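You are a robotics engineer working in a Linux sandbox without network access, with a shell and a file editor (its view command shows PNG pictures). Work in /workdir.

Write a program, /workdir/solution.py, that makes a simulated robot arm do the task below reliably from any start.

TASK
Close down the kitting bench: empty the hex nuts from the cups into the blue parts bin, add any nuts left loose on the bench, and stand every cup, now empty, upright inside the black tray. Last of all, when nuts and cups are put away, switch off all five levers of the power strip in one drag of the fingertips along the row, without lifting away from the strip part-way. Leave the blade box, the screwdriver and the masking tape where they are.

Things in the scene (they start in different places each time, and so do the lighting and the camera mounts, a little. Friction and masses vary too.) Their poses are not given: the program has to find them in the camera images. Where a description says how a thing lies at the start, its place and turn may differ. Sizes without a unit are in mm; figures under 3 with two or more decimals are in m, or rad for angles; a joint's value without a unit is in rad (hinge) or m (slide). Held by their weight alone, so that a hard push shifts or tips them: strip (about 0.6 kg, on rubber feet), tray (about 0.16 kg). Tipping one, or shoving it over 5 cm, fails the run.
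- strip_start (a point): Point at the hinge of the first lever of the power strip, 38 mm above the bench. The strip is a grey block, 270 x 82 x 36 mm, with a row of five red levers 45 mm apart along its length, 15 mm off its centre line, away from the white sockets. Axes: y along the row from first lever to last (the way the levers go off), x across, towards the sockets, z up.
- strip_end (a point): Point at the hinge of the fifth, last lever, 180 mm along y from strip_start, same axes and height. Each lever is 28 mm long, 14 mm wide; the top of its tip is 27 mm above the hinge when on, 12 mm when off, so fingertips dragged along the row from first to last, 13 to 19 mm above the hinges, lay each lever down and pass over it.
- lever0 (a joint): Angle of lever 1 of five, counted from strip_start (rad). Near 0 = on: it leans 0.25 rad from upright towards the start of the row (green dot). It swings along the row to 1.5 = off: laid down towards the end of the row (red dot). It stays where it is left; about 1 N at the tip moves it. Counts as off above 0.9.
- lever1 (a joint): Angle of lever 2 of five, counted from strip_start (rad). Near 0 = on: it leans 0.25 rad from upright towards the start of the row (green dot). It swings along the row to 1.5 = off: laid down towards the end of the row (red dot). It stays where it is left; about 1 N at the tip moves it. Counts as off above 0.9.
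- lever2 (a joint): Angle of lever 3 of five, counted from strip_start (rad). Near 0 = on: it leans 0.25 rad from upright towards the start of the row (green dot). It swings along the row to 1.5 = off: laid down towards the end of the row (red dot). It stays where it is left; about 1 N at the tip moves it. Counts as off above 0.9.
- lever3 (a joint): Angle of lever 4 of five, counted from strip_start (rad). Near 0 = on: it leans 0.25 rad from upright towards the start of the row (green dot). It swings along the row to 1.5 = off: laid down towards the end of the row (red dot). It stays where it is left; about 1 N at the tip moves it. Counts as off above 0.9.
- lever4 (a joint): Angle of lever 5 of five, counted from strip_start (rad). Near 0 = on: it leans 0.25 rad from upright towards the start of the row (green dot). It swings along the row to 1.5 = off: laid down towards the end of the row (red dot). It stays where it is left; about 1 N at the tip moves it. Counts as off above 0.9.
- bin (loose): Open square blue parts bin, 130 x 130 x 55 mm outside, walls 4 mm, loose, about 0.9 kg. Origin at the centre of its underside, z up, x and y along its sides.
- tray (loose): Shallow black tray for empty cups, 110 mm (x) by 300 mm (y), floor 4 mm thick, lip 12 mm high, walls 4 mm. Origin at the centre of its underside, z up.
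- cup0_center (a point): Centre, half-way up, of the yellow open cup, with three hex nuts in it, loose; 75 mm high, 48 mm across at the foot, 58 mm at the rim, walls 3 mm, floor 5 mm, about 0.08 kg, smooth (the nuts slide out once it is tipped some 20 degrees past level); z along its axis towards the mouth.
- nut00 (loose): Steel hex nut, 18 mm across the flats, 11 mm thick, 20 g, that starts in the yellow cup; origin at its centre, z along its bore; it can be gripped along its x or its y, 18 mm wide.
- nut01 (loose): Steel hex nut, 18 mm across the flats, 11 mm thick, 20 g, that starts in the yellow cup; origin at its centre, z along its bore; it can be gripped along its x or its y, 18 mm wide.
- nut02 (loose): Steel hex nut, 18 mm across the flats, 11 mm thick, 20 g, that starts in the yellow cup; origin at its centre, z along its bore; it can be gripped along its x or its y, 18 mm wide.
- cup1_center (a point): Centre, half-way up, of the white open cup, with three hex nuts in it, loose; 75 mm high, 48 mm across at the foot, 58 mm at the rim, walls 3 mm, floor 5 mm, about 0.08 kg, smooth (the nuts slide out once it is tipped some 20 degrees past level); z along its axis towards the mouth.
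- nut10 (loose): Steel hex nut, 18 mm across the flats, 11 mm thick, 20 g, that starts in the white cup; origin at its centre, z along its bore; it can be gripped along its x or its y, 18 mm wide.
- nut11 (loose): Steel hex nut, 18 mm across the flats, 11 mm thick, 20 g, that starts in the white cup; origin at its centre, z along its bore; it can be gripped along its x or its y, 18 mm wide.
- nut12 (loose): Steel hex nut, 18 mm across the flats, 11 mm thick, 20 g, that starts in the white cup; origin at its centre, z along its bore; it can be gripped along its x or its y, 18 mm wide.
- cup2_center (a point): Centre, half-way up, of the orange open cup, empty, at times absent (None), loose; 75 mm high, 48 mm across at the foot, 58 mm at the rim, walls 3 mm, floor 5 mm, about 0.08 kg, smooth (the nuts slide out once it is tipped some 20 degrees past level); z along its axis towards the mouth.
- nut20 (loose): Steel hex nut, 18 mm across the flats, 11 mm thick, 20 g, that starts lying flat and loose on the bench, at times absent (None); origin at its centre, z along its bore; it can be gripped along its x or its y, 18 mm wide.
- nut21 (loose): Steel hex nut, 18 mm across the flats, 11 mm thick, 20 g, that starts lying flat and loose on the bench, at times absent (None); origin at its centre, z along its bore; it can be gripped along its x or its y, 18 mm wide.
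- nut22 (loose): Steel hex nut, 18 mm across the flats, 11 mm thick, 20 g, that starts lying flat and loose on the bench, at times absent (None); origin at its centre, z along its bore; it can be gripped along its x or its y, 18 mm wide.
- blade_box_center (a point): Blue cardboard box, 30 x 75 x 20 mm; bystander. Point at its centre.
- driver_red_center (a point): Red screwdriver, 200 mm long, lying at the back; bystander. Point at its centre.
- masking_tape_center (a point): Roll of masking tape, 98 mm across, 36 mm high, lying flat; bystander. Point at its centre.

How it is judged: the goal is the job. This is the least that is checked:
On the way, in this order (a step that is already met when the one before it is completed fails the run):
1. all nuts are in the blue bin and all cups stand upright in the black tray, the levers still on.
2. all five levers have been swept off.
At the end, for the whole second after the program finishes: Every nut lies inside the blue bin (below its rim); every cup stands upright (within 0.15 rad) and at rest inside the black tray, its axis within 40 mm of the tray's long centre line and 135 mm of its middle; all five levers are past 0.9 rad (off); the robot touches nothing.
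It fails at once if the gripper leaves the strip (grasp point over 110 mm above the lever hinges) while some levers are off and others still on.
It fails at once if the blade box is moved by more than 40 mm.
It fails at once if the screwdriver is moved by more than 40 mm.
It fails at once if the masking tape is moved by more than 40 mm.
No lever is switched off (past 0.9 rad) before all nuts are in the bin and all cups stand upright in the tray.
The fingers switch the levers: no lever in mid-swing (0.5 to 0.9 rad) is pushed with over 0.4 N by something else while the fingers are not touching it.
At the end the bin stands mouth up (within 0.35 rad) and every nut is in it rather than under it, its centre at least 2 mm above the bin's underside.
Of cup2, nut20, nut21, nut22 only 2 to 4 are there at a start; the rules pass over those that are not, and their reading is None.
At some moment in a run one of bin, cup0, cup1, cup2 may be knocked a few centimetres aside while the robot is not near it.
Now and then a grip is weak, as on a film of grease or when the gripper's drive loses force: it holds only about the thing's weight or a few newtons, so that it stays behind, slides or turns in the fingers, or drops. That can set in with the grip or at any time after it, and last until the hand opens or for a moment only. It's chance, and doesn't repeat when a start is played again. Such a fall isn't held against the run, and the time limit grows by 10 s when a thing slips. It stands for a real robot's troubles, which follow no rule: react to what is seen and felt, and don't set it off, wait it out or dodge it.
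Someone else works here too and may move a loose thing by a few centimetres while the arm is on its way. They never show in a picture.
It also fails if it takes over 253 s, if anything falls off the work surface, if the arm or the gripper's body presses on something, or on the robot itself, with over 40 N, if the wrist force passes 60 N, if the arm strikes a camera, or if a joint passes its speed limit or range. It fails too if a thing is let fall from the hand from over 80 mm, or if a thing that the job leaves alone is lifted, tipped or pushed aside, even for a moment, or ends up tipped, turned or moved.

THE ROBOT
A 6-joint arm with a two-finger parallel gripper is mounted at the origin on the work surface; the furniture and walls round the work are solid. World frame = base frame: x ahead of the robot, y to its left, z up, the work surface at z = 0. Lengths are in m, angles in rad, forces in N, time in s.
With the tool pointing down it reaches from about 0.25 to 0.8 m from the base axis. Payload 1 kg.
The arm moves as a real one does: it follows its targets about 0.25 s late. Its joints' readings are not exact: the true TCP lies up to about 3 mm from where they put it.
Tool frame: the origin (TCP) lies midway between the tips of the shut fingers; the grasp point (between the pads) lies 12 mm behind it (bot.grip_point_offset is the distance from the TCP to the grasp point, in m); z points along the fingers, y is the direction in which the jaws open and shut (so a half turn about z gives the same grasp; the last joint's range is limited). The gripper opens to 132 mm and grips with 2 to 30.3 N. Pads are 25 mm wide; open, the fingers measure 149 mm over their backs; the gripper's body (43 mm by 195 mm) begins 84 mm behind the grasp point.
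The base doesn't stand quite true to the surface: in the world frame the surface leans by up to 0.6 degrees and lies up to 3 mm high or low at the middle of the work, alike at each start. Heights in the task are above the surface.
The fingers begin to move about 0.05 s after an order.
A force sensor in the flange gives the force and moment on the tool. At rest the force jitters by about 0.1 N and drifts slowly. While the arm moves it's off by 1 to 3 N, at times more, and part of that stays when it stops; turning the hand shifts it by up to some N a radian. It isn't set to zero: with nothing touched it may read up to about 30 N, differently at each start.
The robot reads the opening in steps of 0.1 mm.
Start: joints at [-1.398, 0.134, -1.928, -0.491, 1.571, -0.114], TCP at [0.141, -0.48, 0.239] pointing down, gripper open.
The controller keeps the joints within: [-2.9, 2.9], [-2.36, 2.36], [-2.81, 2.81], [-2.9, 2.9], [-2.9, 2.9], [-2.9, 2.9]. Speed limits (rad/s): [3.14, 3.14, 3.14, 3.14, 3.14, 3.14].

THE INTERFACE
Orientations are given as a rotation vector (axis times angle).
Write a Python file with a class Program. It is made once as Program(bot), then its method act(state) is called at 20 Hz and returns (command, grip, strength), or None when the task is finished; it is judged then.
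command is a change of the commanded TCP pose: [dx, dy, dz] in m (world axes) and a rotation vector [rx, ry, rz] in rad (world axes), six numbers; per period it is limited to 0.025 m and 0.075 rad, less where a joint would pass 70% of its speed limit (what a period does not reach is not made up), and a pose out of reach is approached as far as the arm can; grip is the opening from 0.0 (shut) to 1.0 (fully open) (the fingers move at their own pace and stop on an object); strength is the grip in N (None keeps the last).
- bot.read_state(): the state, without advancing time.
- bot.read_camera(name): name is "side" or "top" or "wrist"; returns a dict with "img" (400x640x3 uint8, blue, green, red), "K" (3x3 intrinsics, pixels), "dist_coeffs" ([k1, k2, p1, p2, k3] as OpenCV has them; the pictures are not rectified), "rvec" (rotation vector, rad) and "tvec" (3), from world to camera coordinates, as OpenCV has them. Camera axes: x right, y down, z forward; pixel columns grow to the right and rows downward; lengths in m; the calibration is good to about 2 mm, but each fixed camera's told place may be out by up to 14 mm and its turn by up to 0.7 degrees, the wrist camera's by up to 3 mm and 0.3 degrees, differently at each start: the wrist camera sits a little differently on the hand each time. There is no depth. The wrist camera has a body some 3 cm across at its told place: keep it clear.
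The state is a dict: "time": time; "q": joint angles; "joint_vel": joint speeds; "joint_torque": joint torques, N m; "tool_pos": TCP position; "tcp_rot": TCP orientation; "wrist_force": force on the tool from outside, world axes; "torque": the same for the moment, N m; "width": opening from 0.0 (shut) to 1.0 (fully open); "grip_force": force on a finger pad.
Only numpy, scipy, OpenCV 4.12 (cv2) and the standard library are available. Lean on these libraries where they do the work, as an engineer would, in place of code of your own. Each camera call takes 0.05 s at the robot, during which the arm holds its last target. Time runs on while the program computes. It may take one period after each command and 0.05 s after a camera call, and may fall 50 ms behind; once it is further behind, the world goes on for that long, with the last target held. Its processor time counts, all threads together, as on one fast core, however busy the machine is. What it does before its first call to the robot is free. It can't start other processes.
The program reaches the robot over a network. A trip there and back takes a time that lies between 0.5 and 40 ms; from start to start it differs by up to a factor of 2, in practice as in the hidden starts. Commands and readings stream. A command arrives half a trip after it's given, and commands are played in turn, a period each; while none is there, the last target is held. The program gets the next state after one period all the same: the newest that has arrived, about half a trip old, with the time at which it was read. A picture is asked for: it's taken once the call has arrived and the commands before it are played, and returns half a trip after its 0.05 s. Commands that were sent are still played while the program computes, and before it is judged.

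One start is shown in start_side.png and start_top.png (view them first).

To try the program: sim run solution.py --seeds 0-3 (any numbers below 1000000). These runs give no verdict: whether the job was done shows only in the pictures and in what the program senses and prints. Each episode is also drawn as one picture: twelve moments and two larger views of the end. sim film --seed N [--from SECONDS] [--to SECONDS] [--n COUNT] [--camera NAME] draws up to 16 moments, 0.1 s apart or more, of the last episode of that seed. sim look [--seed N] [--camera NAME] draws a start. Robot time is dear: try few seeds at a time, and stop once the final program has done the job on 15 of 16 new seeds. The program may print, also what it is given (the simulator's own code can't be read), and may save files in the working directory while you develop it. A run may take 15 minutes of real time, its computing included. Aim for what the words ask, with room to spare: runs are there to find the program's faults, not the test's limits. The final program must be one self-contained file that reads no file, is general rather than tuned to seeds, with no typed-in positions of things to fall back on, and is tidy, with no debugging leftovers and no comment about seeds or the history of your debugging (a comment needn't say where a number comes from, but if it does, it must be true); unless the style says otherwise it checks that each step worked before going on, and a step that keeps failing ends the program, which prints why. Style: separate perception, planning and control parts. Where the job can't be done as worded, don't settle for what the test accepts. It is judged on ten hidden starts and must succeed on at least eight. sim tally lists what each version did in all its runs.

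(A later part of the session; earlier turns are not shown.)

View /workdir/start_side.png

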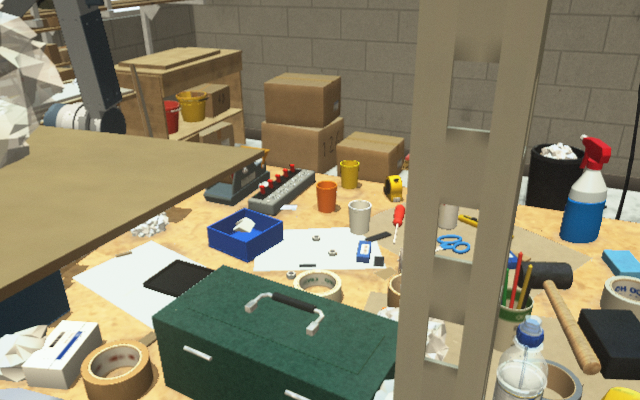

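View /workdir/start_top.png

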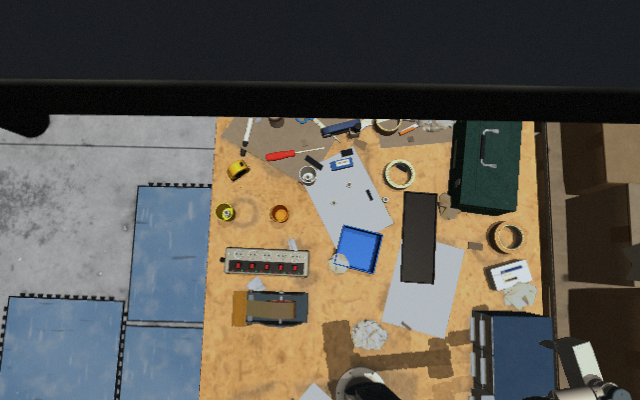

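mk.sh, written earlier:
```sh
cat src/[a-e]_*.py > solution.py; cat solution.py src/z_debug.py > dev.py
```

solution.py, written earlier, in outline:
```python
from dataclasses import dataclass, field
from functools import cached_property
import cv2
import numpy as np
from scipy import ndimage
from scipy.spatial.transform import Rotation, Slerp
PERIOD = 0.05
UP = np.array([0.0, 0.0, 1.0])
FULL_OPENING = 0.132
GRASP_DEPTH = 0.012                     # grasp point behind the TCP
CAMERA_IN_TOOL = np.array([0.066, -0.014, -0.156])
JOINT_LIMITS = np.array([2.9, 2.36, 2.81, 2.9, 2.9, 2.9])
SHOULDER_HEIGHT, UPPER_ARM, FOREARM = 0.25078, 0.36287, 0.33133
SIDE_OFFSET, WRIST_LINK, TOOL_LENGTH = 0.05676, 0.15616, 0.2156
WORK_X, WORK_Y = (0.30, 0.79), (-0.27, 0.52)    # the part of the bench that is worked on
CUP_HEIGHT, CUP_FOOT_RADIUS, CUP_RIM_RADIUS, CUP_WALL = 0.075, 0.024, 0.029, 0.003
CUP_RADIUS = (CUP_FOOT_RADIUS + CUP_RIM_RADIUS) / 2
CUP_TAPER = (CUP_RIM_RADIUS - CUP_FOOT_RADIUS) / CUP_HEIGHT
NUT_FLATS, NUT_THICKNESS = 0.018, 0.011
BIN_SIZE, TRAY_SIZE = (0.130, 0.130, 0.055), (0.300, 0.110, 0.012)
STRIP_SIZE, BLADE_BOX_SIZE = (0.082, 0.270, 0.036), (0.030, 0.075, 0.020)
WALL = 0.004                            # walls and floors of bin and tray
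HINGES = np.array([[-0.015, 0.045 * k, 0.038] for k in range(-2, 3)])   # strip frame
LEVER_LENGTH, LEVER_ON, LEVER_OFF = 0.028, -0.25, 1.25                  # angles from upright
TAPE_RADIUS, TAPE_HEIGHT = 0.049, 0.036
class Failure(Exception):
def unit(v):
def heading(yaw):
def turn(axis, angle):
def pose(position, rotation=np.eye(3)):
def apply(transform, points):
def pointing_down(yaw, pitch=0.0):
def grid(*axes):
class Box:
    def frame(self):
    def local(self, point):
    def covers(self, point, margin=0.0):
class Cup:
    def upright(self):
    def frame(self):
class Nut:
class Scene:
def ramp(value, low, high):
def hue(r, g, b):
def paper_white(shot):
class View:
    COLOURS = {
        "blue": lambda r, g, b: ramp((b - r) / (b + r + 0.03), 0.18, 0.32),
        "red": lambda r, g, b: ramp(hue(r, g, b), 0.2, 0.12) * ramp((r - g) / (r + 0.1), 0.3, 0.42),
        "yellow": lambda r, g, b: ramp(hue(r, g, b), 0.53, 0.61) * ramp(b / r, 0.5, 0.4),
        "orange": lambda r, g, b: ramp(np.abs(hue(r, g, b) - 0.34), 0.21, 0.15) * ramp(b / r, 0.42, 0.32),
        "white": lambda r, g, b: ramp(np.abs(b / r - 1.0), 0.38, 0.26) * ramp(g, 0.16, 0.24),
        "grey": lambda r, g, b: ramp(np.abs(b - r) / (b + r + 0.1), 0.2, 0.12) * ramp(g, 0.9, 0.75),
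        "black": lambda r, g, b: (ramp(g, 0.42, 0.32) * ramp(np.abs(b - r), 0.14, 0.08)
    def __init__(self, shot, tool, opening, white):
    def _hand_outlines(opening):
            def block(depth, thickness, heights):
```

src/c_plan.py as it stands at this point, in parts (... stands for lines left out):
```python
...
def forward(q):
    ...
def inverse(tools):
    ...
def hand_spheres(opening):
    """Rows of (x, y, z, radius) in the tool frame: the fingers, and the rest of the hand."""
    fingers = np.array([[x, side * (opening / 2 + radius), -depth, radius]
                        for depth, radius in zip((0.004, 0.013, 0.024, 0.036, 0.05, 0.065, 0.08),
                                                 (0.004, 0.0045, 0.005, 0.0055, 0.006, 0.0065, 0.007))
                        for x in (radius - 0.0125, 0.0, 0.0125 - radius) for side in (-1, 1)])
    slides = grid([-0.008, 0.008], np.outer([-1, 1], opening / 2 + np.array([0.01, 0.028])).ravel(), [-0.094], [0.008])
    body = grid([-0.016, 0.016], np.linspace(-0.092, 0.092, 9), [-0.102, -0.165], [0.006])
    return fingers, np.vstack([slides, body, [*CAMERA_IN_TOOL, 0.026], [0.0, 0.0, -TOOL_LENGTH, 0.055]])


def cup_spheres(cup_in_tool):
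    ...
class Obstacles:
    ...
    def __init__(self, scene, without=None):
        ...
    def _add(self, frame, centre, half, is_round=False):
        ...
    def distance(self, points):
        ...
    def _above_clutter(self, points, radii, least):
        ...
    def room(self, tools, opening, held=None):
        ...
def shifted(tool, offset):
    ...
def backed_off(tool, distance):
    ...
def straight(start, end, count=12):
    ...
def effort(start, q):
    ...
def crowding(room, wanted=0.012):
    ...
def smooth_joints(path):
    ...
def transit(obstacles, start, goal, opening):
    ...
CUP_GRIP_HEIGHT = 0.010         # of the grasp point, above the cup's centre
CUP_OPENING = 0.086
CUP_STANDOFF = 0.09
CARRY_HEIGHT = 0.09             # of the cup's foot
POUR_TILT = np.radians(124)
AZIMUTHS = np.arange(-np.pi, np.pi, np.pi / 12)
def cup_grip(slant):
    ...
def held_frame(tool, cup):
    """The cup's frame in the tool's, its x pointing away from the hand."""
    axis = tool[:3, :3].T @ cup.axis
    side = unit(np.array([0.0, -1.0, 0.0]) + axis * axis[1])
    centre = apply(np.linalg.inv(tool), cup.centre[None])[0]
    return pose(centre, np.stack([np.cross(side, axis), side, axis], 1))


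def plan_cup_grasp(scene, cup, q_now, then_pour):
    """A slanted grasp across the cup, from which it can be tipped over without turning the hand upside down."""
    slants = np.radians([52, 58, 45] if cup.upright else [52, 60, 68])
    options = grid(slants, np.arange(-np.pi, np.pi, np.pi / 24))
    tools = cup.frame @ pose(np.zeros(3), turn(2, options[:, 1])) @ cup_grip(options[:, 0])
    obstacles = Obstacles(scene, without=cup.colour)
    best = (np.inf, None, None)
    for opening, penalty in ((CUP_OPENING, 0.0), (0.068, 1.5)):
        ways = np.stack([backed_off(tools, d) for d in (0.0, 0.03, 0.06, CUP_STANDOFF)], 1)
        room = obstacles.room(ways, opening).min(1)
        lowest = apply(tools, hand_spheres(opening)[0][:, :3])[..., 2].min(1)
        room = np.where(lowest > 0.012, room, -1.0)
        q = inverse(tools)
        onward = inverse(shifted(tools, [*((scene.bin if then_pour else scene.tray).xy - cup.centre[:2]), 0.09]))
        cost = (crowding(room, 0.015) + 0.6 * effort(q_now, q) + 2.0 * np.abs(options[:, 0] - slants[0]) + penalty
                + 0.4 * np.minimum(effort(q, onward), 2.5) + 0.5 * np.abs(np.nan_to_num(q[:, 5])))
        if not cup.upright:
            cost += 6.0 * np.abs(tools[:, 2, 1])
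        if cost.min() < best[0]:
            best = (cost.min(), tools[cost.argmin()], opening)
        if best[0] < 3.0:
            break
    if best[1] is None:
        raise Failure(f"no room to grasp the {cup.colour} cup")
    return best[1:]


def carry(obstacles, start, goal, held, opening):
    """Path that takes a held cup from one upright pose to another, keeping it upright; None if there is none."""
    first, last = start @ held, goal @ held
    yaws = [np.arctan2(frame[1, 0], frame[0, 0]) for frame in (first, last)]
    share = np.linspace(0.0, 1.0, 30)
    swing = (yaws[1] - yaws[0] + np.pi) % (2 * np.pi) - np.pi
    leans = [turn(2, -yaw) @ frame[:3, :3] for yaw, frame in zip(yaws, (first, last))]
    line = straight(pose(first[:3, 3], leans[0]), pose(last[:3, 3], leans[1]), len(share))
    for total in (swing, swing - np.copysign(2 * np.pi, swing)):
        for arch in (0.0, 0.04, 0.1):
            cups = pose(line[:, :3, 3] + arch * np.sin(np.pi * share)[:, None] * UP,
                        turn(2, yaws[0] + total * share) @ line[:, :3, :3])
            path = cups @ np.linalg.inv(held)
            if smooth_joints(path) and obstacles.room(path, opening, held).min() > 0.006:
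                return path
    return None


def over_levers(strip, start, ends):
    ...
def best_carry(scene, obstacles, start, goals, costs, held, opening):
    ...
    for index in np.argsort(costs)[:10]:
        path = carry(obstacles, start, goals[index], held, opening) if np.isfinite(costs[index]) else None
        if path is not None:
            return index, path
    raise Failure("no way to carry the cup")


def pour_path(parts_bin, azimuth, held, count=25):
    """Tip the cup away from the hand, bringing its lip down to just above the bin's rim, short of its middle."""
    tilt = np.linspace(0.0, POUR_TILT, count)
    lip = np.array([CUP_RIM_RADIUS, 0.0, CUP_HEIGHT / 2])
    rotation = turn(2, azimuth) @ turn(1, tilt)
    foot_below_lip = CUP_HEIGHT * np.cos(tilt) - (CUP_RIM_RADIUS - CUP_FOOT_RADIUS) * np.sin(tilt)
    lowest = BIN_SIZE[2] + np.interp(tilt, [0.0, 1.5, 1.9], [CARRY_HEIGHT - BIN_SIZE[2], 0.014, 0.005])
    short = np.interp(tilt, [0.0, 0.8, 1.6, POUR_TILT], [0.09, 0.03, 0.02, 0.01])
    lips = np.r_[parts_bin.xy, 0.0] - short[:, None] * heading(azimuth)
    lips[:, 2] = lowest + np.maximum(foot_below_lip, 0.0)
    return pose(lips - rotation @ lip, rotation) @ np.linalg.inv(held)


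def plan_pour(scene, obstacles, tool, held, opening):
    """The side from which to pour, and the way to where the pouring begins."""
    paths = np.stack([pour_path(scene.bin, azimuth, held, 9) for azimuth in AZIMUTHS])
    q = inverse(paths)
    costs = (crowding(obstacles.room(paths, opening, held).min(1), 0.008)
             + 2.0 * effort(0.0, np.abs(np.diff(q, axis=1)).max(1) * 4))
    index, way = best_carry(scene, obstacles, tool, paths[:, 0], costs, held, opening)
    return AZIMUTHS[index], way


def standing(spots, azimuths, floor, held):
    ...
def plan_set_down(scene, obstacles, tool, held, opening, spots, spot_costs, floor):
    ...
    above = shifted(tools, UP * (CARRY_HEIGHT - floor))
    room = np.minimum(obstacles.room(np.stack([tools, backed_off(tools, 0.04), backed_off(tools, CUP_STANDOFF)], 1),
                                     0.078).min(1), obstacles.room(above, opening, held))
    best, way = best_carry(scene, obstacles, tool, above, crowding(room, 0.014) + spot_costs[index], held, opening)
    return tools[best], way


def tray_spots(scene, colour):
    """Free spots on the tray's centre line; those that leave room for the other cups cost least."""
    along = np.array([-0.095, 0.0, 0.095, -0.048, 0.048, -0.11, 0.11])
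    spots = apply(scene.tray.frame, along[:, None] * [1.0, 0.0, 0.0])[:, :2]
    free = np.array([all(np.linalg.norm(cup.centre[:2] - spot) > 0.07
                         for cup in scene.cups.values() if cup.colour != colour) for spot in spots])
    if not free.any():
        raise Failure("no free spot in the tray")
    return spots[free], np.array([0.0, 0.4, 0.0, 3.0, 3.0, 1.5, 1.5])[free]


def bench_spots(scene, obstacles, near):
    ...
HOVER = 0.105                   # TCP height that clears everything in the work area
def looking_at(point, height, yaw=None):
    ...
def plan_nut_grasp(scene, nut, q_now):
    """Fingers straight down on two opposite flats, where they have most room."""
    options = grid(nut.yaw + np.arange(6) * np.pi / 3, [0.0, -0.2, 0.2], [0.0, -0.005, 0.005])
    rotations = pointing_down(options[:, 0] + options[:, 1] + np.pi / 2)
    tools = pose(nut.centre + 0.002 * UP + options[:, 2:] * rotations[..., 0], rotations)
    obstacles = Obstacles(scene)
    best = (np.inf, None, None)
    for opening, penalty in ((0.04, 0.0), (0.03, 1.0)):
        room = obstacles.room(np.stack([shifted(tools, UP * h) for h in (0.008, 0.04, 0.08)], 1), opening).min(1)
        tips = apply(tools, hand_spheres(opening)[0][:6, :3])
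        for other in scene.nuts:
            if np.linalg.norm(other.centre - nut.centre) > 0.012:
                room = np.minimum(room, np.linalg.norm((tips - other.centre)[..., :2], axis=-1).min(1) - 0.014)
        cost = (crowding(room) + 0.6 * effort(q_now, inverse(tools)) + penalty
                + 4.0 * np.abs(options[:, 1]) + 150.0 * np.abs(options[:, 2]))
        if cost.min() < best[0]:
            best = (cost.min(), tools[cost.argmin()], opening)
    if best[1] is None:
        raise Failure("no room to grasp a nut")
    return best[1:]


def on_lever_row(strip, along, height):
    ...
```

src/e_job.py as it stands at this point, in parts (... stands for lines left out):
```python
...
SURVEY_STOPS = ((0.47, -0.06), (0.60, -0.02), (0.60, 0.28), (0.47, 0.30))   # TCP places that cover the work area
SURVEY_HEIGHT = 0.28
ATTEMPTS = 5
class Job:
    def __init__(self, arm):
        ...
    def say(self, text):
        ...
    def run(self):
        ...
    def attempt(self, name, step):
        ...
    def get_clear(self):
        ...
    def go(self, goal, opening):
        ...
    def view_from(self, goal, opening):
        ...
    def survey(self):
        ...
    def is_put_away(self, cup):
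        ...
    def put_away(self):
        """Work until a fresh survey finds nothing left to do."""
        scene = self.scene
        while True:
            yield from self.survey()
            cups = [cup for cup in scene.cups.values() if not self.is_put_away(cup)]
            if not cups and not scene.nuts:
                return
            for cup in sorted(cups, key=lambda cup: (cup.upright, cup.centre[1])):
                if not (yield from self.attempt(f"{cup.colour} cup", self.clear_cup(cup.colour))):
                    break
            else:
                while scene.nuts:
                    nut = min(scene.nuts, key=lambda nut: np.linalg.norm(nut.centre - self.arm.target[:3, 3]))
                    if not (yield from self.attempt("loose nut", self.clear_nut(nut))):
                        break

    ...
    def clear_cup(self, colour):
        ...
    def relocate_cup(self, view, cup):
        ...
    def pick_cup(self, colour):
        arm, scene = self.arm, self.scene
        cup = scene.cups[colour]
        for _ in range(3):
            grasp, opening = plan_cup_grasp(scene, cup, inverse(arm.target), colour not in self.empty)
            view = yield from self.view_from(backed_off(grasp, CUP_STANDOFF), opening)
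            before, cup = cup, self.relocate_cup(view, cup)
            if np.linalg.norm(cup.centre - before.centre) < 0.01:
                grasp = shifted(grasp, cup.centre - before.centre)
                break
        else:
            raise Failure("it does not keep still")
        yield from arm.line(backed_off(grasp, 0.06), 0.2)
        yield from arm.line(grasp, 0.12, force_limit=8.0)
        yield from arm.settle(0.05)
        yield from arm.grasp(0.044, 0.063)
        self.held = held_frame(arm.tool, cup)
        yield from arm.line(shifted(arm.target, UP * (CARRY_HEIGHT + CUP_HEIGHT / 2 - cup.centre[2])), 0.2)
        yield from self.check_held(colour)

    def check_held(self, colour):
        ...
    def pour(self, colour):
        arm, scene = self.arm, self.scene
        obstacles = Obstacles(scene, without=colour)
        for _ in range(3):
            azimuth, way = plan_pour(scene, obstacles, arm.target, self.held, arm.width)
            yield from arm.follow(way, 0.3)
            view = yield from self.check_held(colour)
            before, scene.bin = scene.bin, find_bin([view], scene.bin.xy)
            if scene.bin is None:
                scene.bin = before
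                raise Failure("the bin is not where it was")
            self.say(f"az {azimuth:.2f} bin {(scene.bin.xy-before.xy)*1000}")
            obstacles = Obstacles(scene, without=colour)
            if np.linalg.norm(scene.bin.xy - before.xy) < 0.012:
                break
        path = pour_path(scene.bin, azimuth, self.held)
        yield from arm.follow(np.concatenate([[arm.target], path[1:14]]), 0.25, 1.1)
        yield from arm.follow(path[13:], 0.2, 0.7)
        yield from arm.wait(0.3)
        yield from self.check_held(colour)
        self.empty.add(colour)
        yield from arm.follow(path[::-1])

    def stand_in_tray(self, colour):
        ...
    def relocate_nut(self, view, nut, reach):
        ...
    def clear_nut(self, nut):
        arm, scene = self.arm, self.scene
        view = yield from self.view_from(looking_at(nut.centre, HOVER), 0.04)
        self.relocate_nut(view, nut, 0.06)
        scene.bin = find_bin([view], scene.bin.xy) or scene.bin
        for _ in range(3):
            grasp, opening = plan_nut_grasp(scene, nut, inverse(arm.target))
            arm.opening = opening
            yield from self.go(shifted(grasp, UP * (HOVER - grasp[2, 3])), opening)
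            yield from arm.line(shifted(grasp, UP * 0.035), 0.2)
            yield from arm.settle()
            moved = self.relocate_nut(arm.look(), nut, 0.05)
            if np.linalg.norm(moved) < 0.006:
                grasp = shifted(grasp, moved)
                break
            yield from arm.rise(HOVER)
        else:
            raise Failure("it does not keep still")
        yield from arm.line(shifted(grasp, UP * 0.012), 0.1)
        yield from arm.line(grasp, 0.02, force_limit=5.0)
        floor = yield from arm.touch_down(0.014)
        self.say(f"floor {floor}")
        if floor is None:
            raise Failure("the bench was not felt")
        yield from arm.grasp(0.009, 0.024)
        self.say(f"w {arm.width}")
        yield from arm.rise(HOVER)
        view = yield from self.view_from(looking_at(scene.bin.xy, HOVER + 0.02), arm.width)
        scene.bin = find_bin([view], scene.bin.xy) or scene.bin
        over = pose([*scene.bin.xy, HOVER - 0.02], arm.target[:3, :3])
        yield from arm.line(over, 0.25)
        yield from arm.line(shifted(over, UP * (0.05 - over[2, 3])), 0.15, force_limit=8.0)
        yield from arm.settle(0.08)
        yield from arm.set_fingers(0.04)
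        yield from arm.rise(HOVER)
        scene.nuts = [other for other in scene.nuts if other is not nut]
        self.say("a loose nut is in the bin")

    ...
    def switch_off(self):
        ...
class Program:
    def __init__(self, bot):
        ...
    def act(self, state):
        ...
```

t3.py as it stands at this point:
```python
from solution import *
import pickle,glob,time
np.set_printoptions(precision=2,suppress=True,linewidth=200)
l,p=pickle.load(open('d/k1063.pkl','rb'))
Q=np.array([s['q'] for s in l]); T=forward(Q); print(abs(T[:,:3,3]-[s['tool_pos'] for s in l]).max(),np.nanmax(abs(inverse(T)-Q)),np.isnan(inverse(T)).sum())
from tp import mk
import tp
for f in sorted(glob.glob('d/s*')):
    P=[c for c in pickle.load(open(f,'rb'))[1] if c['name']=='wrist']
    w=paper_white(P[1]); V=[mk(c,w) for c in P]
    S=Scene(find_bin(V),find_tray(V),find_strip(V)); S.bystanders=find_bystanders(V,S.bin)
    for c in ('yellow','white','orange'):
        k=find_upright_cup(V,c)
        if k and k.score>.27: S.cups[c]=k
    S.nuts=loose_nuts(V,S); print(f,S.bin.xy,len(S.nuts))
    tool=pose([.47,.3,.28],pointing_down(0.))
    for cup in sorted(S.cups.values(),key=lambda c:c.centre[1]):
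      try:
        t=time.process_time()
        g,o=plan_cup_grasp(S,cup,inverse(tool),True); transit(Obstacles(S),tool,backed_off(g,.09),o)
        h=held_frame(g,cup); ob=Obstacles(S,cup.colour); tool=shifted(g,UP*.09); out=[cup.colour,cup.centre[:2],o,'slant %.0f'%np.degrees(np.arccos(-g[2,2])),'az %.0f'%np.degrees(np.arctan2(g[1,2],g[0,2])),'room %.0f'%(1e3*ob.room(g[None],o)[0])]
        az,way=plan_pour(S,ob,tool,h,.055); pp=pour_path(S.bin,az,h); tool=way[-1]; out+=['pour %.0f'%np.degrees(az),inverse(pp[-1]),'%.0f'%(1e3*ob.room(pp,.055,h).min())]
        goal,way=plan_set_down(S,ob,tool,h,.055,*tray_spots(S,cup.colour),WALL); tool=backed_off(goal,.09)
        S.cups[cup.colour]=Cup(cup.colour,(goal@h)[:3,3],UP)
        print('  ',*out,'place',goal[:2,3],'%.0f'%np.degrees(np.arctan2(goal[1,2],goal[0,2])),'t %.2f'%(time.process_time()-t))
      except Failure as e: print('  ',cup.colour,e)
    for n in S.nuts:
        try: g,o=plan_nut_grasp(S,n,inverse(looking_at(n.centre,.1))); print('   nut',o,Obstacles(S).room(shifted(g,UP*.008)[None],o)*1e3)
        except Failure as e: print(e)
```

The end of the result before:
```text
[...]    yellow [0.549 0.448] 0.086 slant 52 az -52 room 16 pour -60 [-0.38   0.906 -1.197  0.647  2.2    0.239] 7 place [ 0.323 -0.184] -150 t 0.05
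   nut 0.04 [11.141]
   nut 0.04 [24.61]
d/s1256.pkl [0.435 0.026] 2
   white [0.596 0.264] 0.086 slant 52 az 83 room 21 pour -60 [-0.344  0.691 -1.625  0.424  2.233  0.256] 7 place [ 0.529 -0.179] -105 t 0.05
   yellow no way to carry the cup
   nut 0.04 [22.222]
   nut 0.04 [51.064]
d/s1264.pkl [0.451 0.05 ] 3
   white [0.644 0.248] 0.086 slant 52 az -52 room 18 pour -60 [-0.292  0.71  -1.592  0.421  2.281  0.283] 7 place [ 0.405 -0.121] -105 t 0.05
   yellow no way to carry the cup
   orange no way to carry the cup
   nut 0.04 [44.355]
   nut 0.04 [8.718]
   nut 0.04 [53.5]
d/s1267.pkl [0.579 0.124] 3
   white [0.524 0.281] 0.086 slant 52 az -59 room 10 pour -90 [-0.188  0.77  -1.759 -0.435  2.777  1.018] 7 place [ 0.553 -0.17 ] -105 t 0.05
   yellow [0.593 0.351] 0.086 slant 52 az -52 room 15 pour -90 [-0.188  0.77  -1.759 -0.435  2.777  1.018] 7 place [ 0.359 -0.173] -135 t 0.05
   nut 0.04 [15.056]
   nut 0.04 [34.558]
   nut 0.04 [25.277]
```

```bash
cd /workdir; cat > t4.py <<'E'
from solution import *
import solution
np.set_printoptions(precision=2,suppress=True,linewidth=220)
held=np.linalg.inv(cup_grip(np.radians(52)))
az=np.radians(np.arange(-180,180,15))
print(np.degrees(az).round())
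for r in (.4,.45,.5,.55,.6,.7,.75):
  for z in (0,.09,.19):
    T=standing(np.tile([r,0],(24,1)),az,z,held); q=inverse(T)
    print(r,z,' '.join('  .  ' if np.isnan(a[0]) else '%5.1f'%a[3] for a in q))
print('pour')
for r in (.42,.47,.52,.6):
    S=Scene(Box(np.array([r,0.]),0,BIN_SIZE),Box(np.array([.5,-.17]),0,TRAY_SIZE),Box(np.array([.42,.3]),0,STRIP_SIZE))
    P=np.stack([pour_path(S.bin,a,held,9) for a in az]); R=Obstacles(S).room(P,.055,held)
    print(r);print(np.maximum(R.T*1000,-99).astype(int))
E
python3 t4.py
```

```text
[-180. -165. -150. -135. -120. -105.  -90.  -75.  -60.  -45.  -30.  -15.    0.   15.   30.   45.   60.   75.   90.  105.  120.  135.  150.  165.]
0.4 0   .     .     .    -0.1  -0.3  -0.6  -1.1  -1.7  -2.3   .     .     .     .     .     .     .    -1.7  -1.1  -0.7  -0.4  -0.2   .     .     .  
0.4 0.09   .     .     .     0.1  -0.1  -0.3  -0.7  -1.3  -2.0   .     .     .     .     .     .     .    -1.3  -0.7  -0.3  -0.1   0.1   .     .     .  
0.4 0.19   .     .     .     0.4   0.2  -0.0  -0.4  -0.9  -1.5  -2.0   .     .     .     .     .    -1.4  -0.7  -0.3   0.0   0.2   0.4   .     .     .  
0.45 0   .     .     .    -0.0  -0.3  -0.6  -1.0  -1.6  -2.1   .     .     .     .     .     .    -2.3  -1.7  -1.1  -0.6  -0.3  -0.1   .     .     .  
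0.45 0.09   .     .     .     0.2  -0.0  -0.3  -0.7  -1.3  -1.9   .     .     .     .     .     .    -2.0  -1.3  -0.8  -0.3  -0.1   0.1   .     .     .  
0.45 0.19   .     .     .     0.4   0.3  -0.0  -0.4  -0.9  -1.5  -1.9  -2.2   .     .    -2.3  -2.0  -1.5  -0.9  -0.4  -0.0   0.2   0.4   .     .     .  
0.5 0   .     .     .     0.1  -0.2  -0.5  -0.9  -1.5  -2.0   .     .     .     .     .     .    -2.2  -1.6  -1.1  -0.6  -0.3  -0.0   .     .     .  
0.5 0.09   .     .     .     0.3   0.0  -0.3  -0.7  -1.2  -1.8  -2.2   .     .     .     .     .    -1.9  -1.4  -0.8  -0.3  -0.0   0.2   .     .     .  
0.5 0.19   .     .     .     0.5   0.3   0.0  -0.4  -0.9  -1.4  -1.9  -2.1  -2.3  -2.3  -2.2  -2.0  -1.5  -1.0  -0.5  -0.0   0.2   0.5   .     .     .  
0.55 0   .     .     .     0.2  -0.1  -0.4  -0.9  -1.4  -1.9  -2.2   .     .     .     .     .    -2.1  -1.6  -1.0  -0.5  -0.2   0.1   .     .     .  
0.55 0.09   .     .     .     0.4   0.1  -0.2  -0.6  -1.2  -1.7  -2.1   .     .     .     .    -2.2  -1.8  -1.3  -0.8  -0.3   0.0   0.3   .     .     .  
0.55 0.19   .     .     .     0.6   0.4   0.1  -0.4  -0.9  -1.4  -1.8  -2.0  -2.2  -2.2  -2.1  -1.9  -1.5  -1.0  -0.5  -0.0   0.3   0.5   .     .     .  
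0.6 0   .     .     .     0.3   0.0  -0.3  -0.8  -1.3  -1.8  -2.1   .     .     .     .    -2.2  -1.9  -1.5  -1.0  -0.5  -0.1   0.2   .     .     .  
0.6 0.09   .     .     .     0.5   0.2  -0.1  -0.6  -1.1  -1.6  -2.0  -2.2  -2.3   .    -2.3  -2.1  -1.8  -1.3  -0.8  -0.3   0.1   0.4   .     .     .  
0.6 0.19   .     .     .     0.7   0.5   0.1  -0.3  -0.9  -1.3  -1.7  -1.9  -2.1  -2.1  -2.0  -1.8  -1.5  -1.0  -0.5  -0.0   0.3   0.6   .     .     .  
0.7 0   .     .     .     .     0.4  -0.1  -0.6  -1.1  -1.5  -1.8  -2.0  -2.2  -2.2  -2.1  -2.0  -1.7  -1.3  -0.8  -0.3   0.1   0.5   .     .     .  
0.7 0.09   .     .     .     .     0.5   0.1  -0.4  -0.9  -1.4  -1.7  -1.9  -2.0  -2.1  -2.0  -1.9  -1.6  -1.2  -0.7  -0.1   0.3   .     .     .     .  
0.7 0.19   .     .     .     .     .     0.3  -0.2  -0.7  -1.2  -1.5  -1.7  -1.8  -1.9  -1.8  -1.7  -1.4  -1.0  -0.4   0.1   0.5   .     .     .     .  
0.75 0   .     .     .     .     .     0.1  -0.4  -1.0  -1.4  -1.7  -1.9  -2.0  -2.0  -2.0  -1.8  -1.6  -1.2  -0.7  -0.2   0.3   .     .     .     .  
0.75 0.09   .     .     .     .     .     0.3  -0.3  -0.8  -1.3  -1.6  -1.8  -1.9  -1.9  -1.9  -1.7  -1.5  -1.1  -0.6  -0.0   0.5   .     .     .     .  
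0.75 0.19   .     .     .     .     .     .    -0.1  -0.6  -1.1  -1.4  -1.6  -1.7  -1.8  -1.7  -1.6  -1.3  -0.9  -0.4   0.2   .     .     .     .     .  
pour
0.42
[[-99 -99 -99  35  38  45  41  40  38 -99 -99 -99 -99 -99 -99 -99  -5  -5  -5  -5 -99 -99 -99 -99]
 [-99 -99 -99  32  36  41  43  41  36 -99 -99 -99 -99 -99 -99 -99  34  34  34  34  34 -99 -99 -99]
 [-99 -99  32  28  32  37  39  37  32  28 -99 -99 -99 -99 -99  28  32  37  39  37  32  28 -99 -99]
 [-99 -99  26  24  26  30  32  30  26  24  26  30  32  30  26  24  26  30  32  30  26  24 -99 -99]
 [-99  31  25  20  25  31  34  31  25  20  25  31  34  31  25  20  25  31  34  31  25  20 -99 -99]
 [-99  21  23  16  23  21  21  21  23  16  23  21  21  21  23  16  23  21  21  21  23  16  23 -99]
 [-99 -99 -17   6  18  15  16  16  19  19  19  16  16  16  19  19  19  16  16  15   4 -18 -99 -99]
 [-99 -99 -99 -99   5   8  19  23  26  28  26  23  22  23  26  28  26  23  18   4 -50 -99 -99 -99]
 [-99 -99 -99 -99 -99  -7   7   7   7   7   7   7   7   7   7   7   7   7   7 -99 -99 -99 -99 -99]]
0.47
[[-99 -99 -99  35  38  45  47  41  38  15 -99 -99 -99 -99 -99  14  -5  -5  -5  -5  -5 -99 -99 -99]
 [-99 -99 -99  32  36  41  43  41  36  32 -99 -99 -99 -99 -99  32  34  34  34  34  34  32 -99 -99]
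 [-99 -99  32  28  32  37  39  37  32  28  32  37  39  37  32  28  32  37  39  37  32  28 -99 -99]
 [-99 -99  26  24  26  30  32  30  26  24  26  30  32  30  26  24  26  30  32  30  26  24 -99 -99]
 [-99 -99  25  20  25  31  34  31  25  20  25  31  34  31  25  20  25  31  34  31  25  20  25 -99]
 [-99  21  23  16  23  21  21  21  23  16  23  21  21  21  23  16  23  21  21  21  23  16  23 -99]
 [-99 -33 -19   2  19  16  16  16  19  19  19  16  16  16  19  19  19  16  16  16   4 -18 -32 -99]
 [-99 -99 -99 -55  -2  23  22  23  26  28  26  23  22  23  26  28  26  23  22   0 -54 -99 -99 -99]
 [-99 -99 -99 -99 -99   7   7   7   7   7   7   7   7   7   7   7   7   7   7 -99 -99 -99 -99 -99]]
0.52
[[-99 -99 -99  35  38  45  47  45  38   7 -99 -99 -99 -99   5  14  -5  -5  -5  -5  -5 -99 -99 -99]
 [-99 -99  36  32  36  41  43  41  36  32  36 -99 -99  34  36  32  34  34  34  34  34  32 -99 -99]
 [-99 -99  32  28  32  37  39  37  32  28  32  37  39  37  32  28  32  37  39  37  32  28 -99 -99]
 [-99 -99  26  24  26  30  32  30  26  24  26  30  32  30  26  24  26  30  32  30  26  24 -99 -99]
 [-99 -99  25  20  25  31  34  31  25  20  25  31  34  31  25  20  25  31  34  31  25  20  25 -99]
 [-99 -99  23  16  23  21  21  21  23  16  23  21  21  21  23  16  23  21  21  21  23  16  23 -99]
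 [-99 -99 -21   0  19  16  16  16  19  19  19  16  16  16  19  19  19  16  16  16   3 -18 -32 -99]
 [-99 -99 -99 -62 -11  23  22  23  26  28  26  23  22  23  26  28  26  23  22  -3 -41 -99 -99 -99]
 [-99 -99 -99 -99 -99   7   7   7   7   7   7   7   7   7   7   7   7   7   7 -99 -99 -99 -99 -99]]
0.6
[[-99 -99 -99 -99  38  45  47  45  38  -1 -99 -99 -99 -99  -9  14  -5  -5  -5  -5  -5 -99 -99 -99]
 [-99 -99 -99  32  36  41  43  41  36  32  35  23  21  31  36  32  30  34  34  34  34  32 -99 -99]
 [-99 -99  32  28  32  37  39  37  32  28  32  37  39  37  32  28  32  37  39  37  32  28 -99 -99]
 [-99 -99  26  24  26  30  32  30  26  24  26  30  32  30  26  24  26  30  32  30  26  24  26 -99]
 [-99 -99  25  20  25  31  34  31  25  20  25  31  34  31  25  20  25  31  34  31  25  20  25 -99]
 [-99 -99  23  16  23  21  21  21  23  16  23  21  21  21  23  16  23  21  21  21  23  16  23 -99]
 [-99 -99  19  19  19  16  16  16  19  19  19  16  16  16  19  19  19  16  16  16  19  19  19 -99]
 [-99 -99  -8  -4   2  23  22  23  26  28  26  23  22  23  26  28  26  23  22  23  25  -3 -99 -99]
 [-99 -99 -99 -99 -99 -99   7   7   7   7 -99 -99 -99 -99 -99   7   7   7   7 -99 -52 -99 -99 -99]]
```

```bash
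cd /workdir; python3 - <<'E'
s=open('src/c_plan.py').read()
s=s.replace("slants = np.radians([52, 58, 45] if cup.upright else [52, 60, 68])","slants = np.radians([55, 48, 42] if cup.upright else [55, 62, 68])")
s=s.replace('''        onward = inverse(shifted(tools, [*((scene.bin if then_pour else scene.tray).xy - cup.centre[:2]), 0.09]))
''','')
s=s.replace('''    best = (np.inf, None, None)
    for opening, penalty in ((CUP_OPENING''','''    onward = inverse(pose([*scene.bin.xy, 0.13], turn(2, -1.3)) @ cup_grip(slants[0]))
    best = (np.inf, None, None)
    for opening, penalty in ((CUP_OPENING''')
s=s.replace("0.6 * effort(q_now, q) + 2.0","0.4 * effort(q_now, q) + 2.0")
s=s.replace("+ 0.4 * np.minimum(effort(q, onward), 2.5) + 0.5 * np.abs(np.nan_to_num(q[:, 5])))","+ effort(onward, q))")
s=s.replace("def plan_cup_grasp(scene, cup, q_now, then_pour):","def plan_cup_grasp(scene, cup, q_now):")
s=s.replace('''        for arch in (0.0, 0.04, 0.1):
            cups = pose(line[:, :3, 3] + arch * np.sin(np.pi * share)[:, None] * UP,
                        turn(2, yaws[0] + total * share) @ line[:, :3, :3])''','''        for arch, lean in ((0.0, 0.0), (0.03, 0.0), (0.03, 0.6), (0.1, 0.7)):
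            bulge = np.sqrt(np.abs(np.sin(np.pi * share)))
            cups = pose(line[:, :3, 3] + arch * bulge[:, None] * UP,
                        turn(2, yaws[0] + total * share) @ turn(1, lean * bulge) @ line[:, :3, :3])''')
s=s.replace("from one upright pose to another, keeping it upright;","from one pose to another, mouth up all the way;")
s=s.replace("tilt = np.linspace(0.0, POUR_TILT, count)","tilt = np.linspace(0.35, POUR_TILT, count)")
s=s.replace("np.interp(tilt, [0.0, 1.5, 1.9], [CARRY","np.interp(tilt, [0.35, 1.5, 1.9], [CARRY")
s=s.replace("np.interp(tilt, [0.0, 0.8, 1.6, POUR_TILT], [0.09, 0.03, 0.02, 0.01])","np.interp(tilt, [0.35, 1.1, 1.6, POUR_TILT], [0.075, 0.03, 0.02, 0.01])")
s=s.replace('''             + 2.0 * effort(0.0, np.abs(np.diff(q, axis=1)).max(1) * 4))''','''             + effort(0.0, np.abs(np.diff(q, axis=1)).max(1) * 8))''')
s=s.replace("0.026], [0.0, 0.0, -TOOL","0.022], [0.0, 0.0, -TOOL")
s=s.replace('''def tray_spots(scene, colour):
    """Free spots on the tray's centre line; those that leave room for the other cups cost least."""''','''def tray_spots(scene, colour):
    """Free spots on the tray's centre line, and their costs.

    The tray is filled from the end nearest the base, as the hand swings out over its far end when it pours.
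    """''')
s=s.replace('''    return spots[free], np.array([0.0, 0.4, 0.0, 3.0, 3.0, 1.5, 1.5])[free]''','''    costs = np.array([0.0, 0.0, 0.0, 3.0, 3.0, 1.5, 1.5]) + 12.0 * np.linalg.norm(spots, axis=1)
    return spots[free], costs[free]''')
open('src/c_plan.py','w').write(s)
s=open('src/e_job.py').read()
s=s.replace(", inverse(arm.target), colour not in self.empty)",", inverse(arm.target))")
s=s.replace("key=lambda cup: (cup.upright, cup.centre[1])","key=lambda cup: (cup.upright, cup.colour in self.empty, -cup.centre[1])")
open('src/e_job.py','w').write(s)
s=open('t3.py').read()
s=s.replace("inverse(tool),True)","inverse(tool))").replace("key=lambda c:c.centre[1]","key=lambda c:(c.colour=='orange',-c.centre[1])")
s=s.replace("        az,way=","        if cup.colour!='orange': az,way=")
open('t3.py','w').write(s)
E
sh mk.sh; OMP_NUM_THREADS=1 python3 t3.py | grep -v nut
```

```text
3.608224830031759e-16 1.1102230246251565e-15 0
d/s1187.pkl [ 0.419 -0.017] 1
   yellow no way to carry the cup
   white no way to carry the cup
   orange [0.576 0.279] 0.086 slant 48 az -67 room 18 place [ 0.393 -0.184] -120 t 0.04
d/s1190.pkl [0.437 0.079] 2
   white no way to carry the cup
   yellow no way to carry the cup
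   orange [0.683 0.172] 0.086 slant 42 az -67 room 20 place [ 0.442 -0.104] -135 t 0.04
d/s1191.pkl [0.437 0.077] 3
   yellow no way to carry the cup
   white no way to carry the cup
   orange [0.527 0.381] 0.086 slant 48 az -52 room 14 place [ 0.392 -0.168] -120 t 0.04
d/s1192.pkl [0.522 0.025] 3
   white [0.61  0.349] 0.086 slant 55 az -52 room 27 pour -105 [-0.405  0.672 -2.092 -0.837  2.749  1.188] 15 place [ 0.351 -0.144] -135 t 0.05
   yellow no way to carry the cup
   orange [0.635 0.16 ] 0.086 slant 48 az -67 room 20 place [ 0.45  -0.153] -105 t 0.03
d/s1221.pkl [0.51  0.012] 2
   white [0.562 0.204] 0.086 slant 55 az -74 room 31 pour -105 [-0.439  0.637 -2.102 -0.737  2.736  1.106] 16 place [ 0.321 -0.167] -150 t 0.05
   yellow [0.645 0.151] 0.086 slant 55 az -67 room 32 pour -105 [-0.439  0.637 -2.102 -0.737  2.736  1.106] 16 place [ 0.42  -0.179] -120 t 0.05
   orange [0.536 0.389] 0.086 slant 55 az -59 room 29 place [ 0.517 -0.188] -105 t 0.03
d/s1224.pkl [0.433 0.02 ] 2
   yellow [0.561 0.376] 0.086 slant 55 az -59 room 19 pour -90 [-0.466  0.501 -2.066 -0.132  2.557  0.62 ] 15 place [ 0.425 -0.205] -120 t 0.06
   white no way to carry the cup
   orange [0.643 0.328] 0.086 slant 55 az -52 room 28 place [ 0.523 -0.202] -105 t 0.03
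d/s1227.pkl [0.487 0.048] 3
   white no way to carry the cup
   yellow no way to carry the cup
   orange [0.545 0.369] 0.086 slant 48 az -59 room 17 place [ 0.386 -0.131] -120 t 0.04
d/s1230.pkl [ 0.504 -0.033] 2
   white no way to carry the cup
   yellow [0.66  0.152] 0.086 slant 55 az -67 room 16 pour -75 [-0.448  0.746 -1.512  0.351  2.357  0.395] 11 place [ 0.455 -0.2  ] -120 t 0.05
   orange [0.564 0.257] 0.086 slant 48 az -67 room 13 place [ 0.552 -0.199] -105 t 0.04
d/s1253.pkl [ 0.518 -0.028] 2
   yellow [0.549 0.448] 0.086 slant 55 az -52 room 13 pour -75 [-0.429  0.77  -1.468  0.361  2.374  0.409] 15 place [ 0.323 -0.184] -150 t 0.05
   white no way to carry the cup
   orange [0.662 0.276] 0.086 slant 55 az -59 room 12 place [ 0.421 -0.185] -120 t 0.03
d/s1256.pkl [0.435 0.026] 2
   yellow no way to carry the cup
   white no way to carry the cup
d/s1264.pkl [0.451 0.05 ] 3
   yellow no way to carry the cup
   white [0.644 0.248] 0.086 slant 55 az -59 room 19 pour -105 [-0.416  0.585 -2.332 -0.966  2.745  1.163] 13 place [ 0.405 -0.121] -105 t 0.06
   orange [0.487 0.459] 0.086 slant 42 az -44 room 10 place [ 0.5   -0.125] -105 t 0.04
d/s1267.pkl [0.579 0.124] 3
   yellow [0.593 0.351] 0.086 slant 55 az -59 room 16 pour -90 [-0.182  0.763 -1.782 -0.532  2.734  1.095] 15 place [ 0.359 -0.174] -135 t 0.05
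   white no way to carry the cup
```

```bash
cd /workdir; python3 - <<'E'
s=open('src/c_plan.py').read()
s=s.replace("np.radians([55, 48, 42] if","np.radians([56, 50] if")
s=s.replace("+ 2.0 * np.abs(options[:, 0] - slants[0])","+ 6.0 * np.abs(options[:, 0] - slants[0])")
s=s.replace('''def pour_path(parts_bin, azimuth, held, count=25):''','''def pour_path(parts_bin, azimuth, lift, held, count=25):''')
s=s.replace("0.014, 0.005])","0.014 + lift / 2, 0.005 + lift])")
s=s.replace('''    paths = np.stack([pour_path(scene.bin, azimuth, held, 9) for azimuth in AZIMUTHS])''','''    options = grid(AZIMUTHS, [0.0, 0.015])
    paths = np.stack([pour_path(scene.bin, *option, held, 9) for option in options])''')
s=s.replace("held).min(1), 0.008)\n","held).min(1), 0.01) + 60.0 * options[:, 1] + 2.0 * np.nan_to_num(q[..., 4].max(1) - 2.4).clip(0)\n")
s=s.replace("return AZIMUTHS[index], way","return options[index], way")
open('src/c_plan.py','w').write(s)
s=open('src/e_job.py').read()
s=s.replace("azimuth, way = plan_pour","side, way = plan_pour").replace("pour_path(scene.bin, azimuth, self.held)","pour_path(scene.bin, *side, self.held)").replace("az {azimuth:.2f}","az {side}")
open('src/e_job.py','w').write(s)
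s=open('t3.py').read()
s=s.replace("pour_path(S.bin,az,h)","pour_path(S.bin,*az,h)").replace("'pour %.0f'%np.degrees(az)","'pour %.0f'%np.degrees(az[0]),az[1]")
open('t3.py','w').write(s)
E
sh mk.sh; OMP_NUM_THREADS=1 python3 t3.py | grep -v nut; sim run dev.py --seeds 5
```

```text
3.608224830031759e-16 1.1102230246251565e-15 0
d/s1187.pkl [ 0.419 -0.017] 1
   yellow [0.579 0.414] 0.086 slant 50 az -52 room 13 pour -75 0.0 [-0.5    0.634 -1.762  0.352  2.34   0.282] 6 place [ 0.393 -0.184] -120 t 0.06
   white [0.593 0.174] 0.086 slant 50 az -67 room 9 pour -60 0.0 [-0.431  0.712 -1.596  0.496  2.16   0.193] 6 place [ 0.49  -0.189] -105 t 0.06
   orange [0.576 0.279] 0.086 slant 56 az -82 room 16 place [ 0.585 -0.194] -105 t 0.03
d/s1190.pkl [0.437 0.079] 2
   white [0.59  0.379] 0.086 slant 50 az -52 room 14 pour -30 0.0 [-0.113  0.841 -1.333  0.664  1.965  0.119] 6 place [ 0.445 -0.107] -105 t 0.06
   yellow [0.549 0.217] 0.086 slant 50 az -67 room 8 pour -45 0.0 [-0.184  0.774 -1.473  0.56   2.146  0.187] 6 place [ 0.542 -0.108] -90 t 0.06
   orange [0.683 0.172] 0.086 slant 56 az -67 room 31 place [ 0.637 -0.11 ] -90 t 0.03
d/s1191.pkl [0.437 0.077] 3
   yellow [0.589 0.283] 0.086 slant 50 az -59 room 11 pour -45 0.0 [-0.188  0.773 -1.474  0.561  2.142  0.185] 6 place [ 0.391 -0.168] -120 t 0.06
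   white [0.565 0.199] 0.086 slant 56 az -74 room 28 pour -60 0.0 [-0.244  0.625 -1.731  0.258  2.301  0.37 ] 15 place [ 0.488 -0.164] -105 t 0.06
   orange [0.527 0.381] 0.086 slant 50 az -59 room 14 place [ 0.586 -0.159] -90 t 0.03
d/s1192.pkl [0.522 0.025] 3
   white [0.61  0.349] 0.086 slant 56 az -52 room 26 pour -105 0.0 [-0.403  0.67  -2.097 -0.861  2.734  1.209] 15 place [ 0.351 -0.144] -135 t 0.06
   yellow [0.545 0.259] 0.086 slant 50 az -67 room 14 pour -60 0.0 [-0.301  0.9   -1.228  0.641  2.282  0.25 ] 6 place [ 0.45  -0.153] -105 t 0.06
   orange [0.635 0.16 ] 0.086 slant 56 az -67 room 27 place [ 0.547 -0.162] -90 t 0.03
d/s1221.pkl [0.51  0.012] 2
   white [0.562 0.204] 0.086 slant 56 az -74 room 28 pour -105 0.0 [-0.437  0.635 -2.108 -0.765  2.721  1.13 ] 16 place [ 0.321 -0.167] -150 t 0.06
   yellow [0.645 0.151] 0.086 slant 56 az -67 room 31 pour -105 0.0 [-0.437  0.635 -2.108 -0.765  2.721  1.13 ] 16 place [ 0.42  -0.179] -120 t 0.06
   orange [0.536 0.389] 0.086 slant 56 az -59 room 28 place [ 0.517 -0.188] -105 t 0.03
d/s1224.pkl [0.433 0.02 ] 2
   yellow [0.561 0.376] 0.086 slant 56 az -59 room 19 pour -75 0.0 [-0.412  0.565 -1.862  0.139  2.381  0.439] 16 place [ 0.425 -0.205] -120 t 0.06
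   white [0.632 0.207] 0.086 slant 50 az -67 room 8 pour -45 0.0 [-0.289  0.786 -1.445  0.595  2.046  0.148] 6 place [ 0.523 -0.202] -105 t 0.06
   orange [0.643 0.328] 0.086 slant 56 az -52 room 25 place [ 0.62  -0.199] -90 t 0.03
d/s1227.pkl [0.487 0.048] 3
   white [0.636 0.333] 0.086 slant 56 az 106 room 19 pour 105 0.0 [ 0.335  0.729 -2.127 -1.106  0.391 -1.377] 12 place [ 0.386 -0.132] -120 t 0.07
   yellow [0.521 0.253] 0.086 slant 50 az -97 room 12 pour -60 0.0 [-0.281  0.809 -1.412  0.541  2.301  0.259] 6 place [ 0.483 -0.131] -105 t 0.06
   orange [0.545 0.369] 0.086 slant 56 az -74 room 17 place [ 0.581 -0.13 ] -90 t 0.03
d/s1230.pkl [ 0.504 -0.033] 2
   white [0.528 0.365] 0.086 slant 56 az -59 room 9 pour -75 0.0 [-0.447  0.735 -1.528  0.323  2.352  0.412] 12 place [ 0.454 -0.2  ] -120 t 0.06
   yellow [0.66  0.152] 0.086 slant 56 az -67 room 14 pour -75 0.0 [-0.447  0.735 -1.528  0.323  2.352  0.412] 12 place [ 0.552 -0.2  ] -105 t 0.06
   orange [0.564 0.257] 0.086 slant 56 az -67 room 17 place [ 0.649 -0.199] -90 t 0.03
d/s1253.pkl [ 0.518 -0.028] 2
   yellow [0.549 0.448] 0.086 slant 56 az -52 room 12 pour -75 0.0 [-0.427  0.76  -1.484  0.332  2.368  0.427] 15 place [ 0.323 -0.184] -150 t 0.06
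   white [0.653 0.166] 0.086 slant 50 az -74 room 9 pour -60 0.0 [-0.382  0.932 -1.159  0.701  2.206  0.213] 6 place [ 0.422 -0.184] -120 t 0.06
   orange [0.662 0.276] 0.086 slant 56 az -59 room 12 place [ 0.519 -0.183] -105 t 0.03
d/s1256.pkl [0.435 0.026] 2
   yellow [0.575 0.388] 0.086 slant 50 az -59 room 14 pour -45 0.0 [-0.277  0.788 -1.441  0.595  2.058  0.152] 6 place [ 0.333 -0.17 ] -150 t 0.06
   white [0.596 0.264] 0.086 slant 56 az -59 room 19 pour -60 0.0 [-0.338  0.645 -1.682  0.326  2.219  0.311] 17 place [ 0.431 -0.177] -120 t 0.05
d/s1264.pkl [0.451 0.05 ] 3
   yellow [0.524 0.351] 0.086 slant 50 az -67 room 10 pour -60 0.0 [-0.295  0.733 -1.561  0.472  2.288  0.253] 6 place [ 0.405 -0.121] -105 t 0.06
   white [0.644 0.248] 0.086 slant 56 az -59 room 19 pour -60 0.0 [-0.286  0.664 -1.65   0.318  2.265  0.343] 15 place [ 0.499 -0.127] -105 t 0.06
   orange [0.487 0.459] 0.086 slant 50 az -52 room 7 place [ 0.597 -0.132] -90 t 0.04
d/s1267.pkl [0.579 0.124] 3
   yellow [0.593 0.351] 0.086 slant 56 az -59 room 16 pour -90 0.0 [-0.18   0.76  -1.788 -0.56   2.719  1.118] 15 place [ 0.359 -0.174] -135 t 0.05
   white [0.524 0.281] 0.086 slant 50 az -59 room 13 pour -60 0.0 [-0.131  0.998 -1.045  0.659  2.438  0.345] 6 place [ 0.459 -0.173] -105 t 0.06
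seed 5: ran (101.8 s, 1.4 s of it while the program computed)
  peaks (forces smoothed over 0.04 s; joint_speed as a share of its limit): {'wrist_N': 13.81, 'joint_speed': 0.5}; upsets: ['cup1 knocked at 59.0 s']
  printed:
       7.2 s  seen: cups yellow, white; 2 loose nuts
      14.4 s  held 0.58 [ 0.4  0.8 -2.2] 0.8 w 54.5 f 25.0
      16.1 s  held 0.60 [ 0.8  0.8 -1.4] 0.1 w 54.5 f 25.0
      16.1 s  az [-1.833  0.   ] bin [-0.07   0.681]
      19.6 s  held 0.40 [ 5.   1.8 16.5] 44.3 w 54.2 f 24.9
      23.4 s  held 0.52 [1.4 0.7 0.3] 3.5 w 54.2 f 24.9
      23.4 s  tray None
      26.7 s  touch -2.1030695987566057
      28.3 s  yellow cup stands in the tray [-0.097 -0.     0.041] 0.6356016840183752
      34.7 s  held 0.46 [-6.3  1.3  0.3] 4.3 w 54.7 f 25.0
      36.3 s  held 0.52 [-6.   1.4 -0.4] 4.3 w 54.7 f 25.0
      36.3 s  az [-1.047  0.   ] bin [ 0.895 -1.757]
      39.8 s  held 0.41 [-5.4  1.3  0.2] 3.8 w 54.6 f 24.9
      43.8 s  held 0.50 [-5.6  1.   0.1] 3.6 w 54.6 f 25.0
      43.8 s  tray None
      46.1 s  touch 4.626760681135961
      47.6 s  white cup stands in the tray [-0.     0.006  0.041] 0.6332598737767287
      50.3 s  nut 0.73 [-0.017  1.208  0.   ] 51
      52.2 s  nut 0.46 [0.854 2.225 0.   ] 54
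      56.7 s  floor -0.000576326723019804
      57.3 s  w 0.018115447647951442
      62.1 s  a loose nut is in the bin
      63.5 s  nut 0.72 [-2.53  0.91  0.  ] 54
      65.3 s  nut 0.45 [1.008 1.713 0.   ] 54
      69.4 s  floor 0.0008707488833295633
      70.1 s  w 0.018248649468892264
      75.0 s  a loose nut is in the bin
      80.6 s  seen: cups yellow, white; 0 loose nuts
      92.6 s  tops {np.float64(0.118): np.float64(0.03915275379107369), np.float64(-0.118): np.float64(0.03763933758868336)}
     100.2 s  levers [ True  True  True  True  True]
     100.2 s  done
    d/r1635.pkl
seed 5 drawn, picture: /workdir/pics/film_25_5.png
1 run
```

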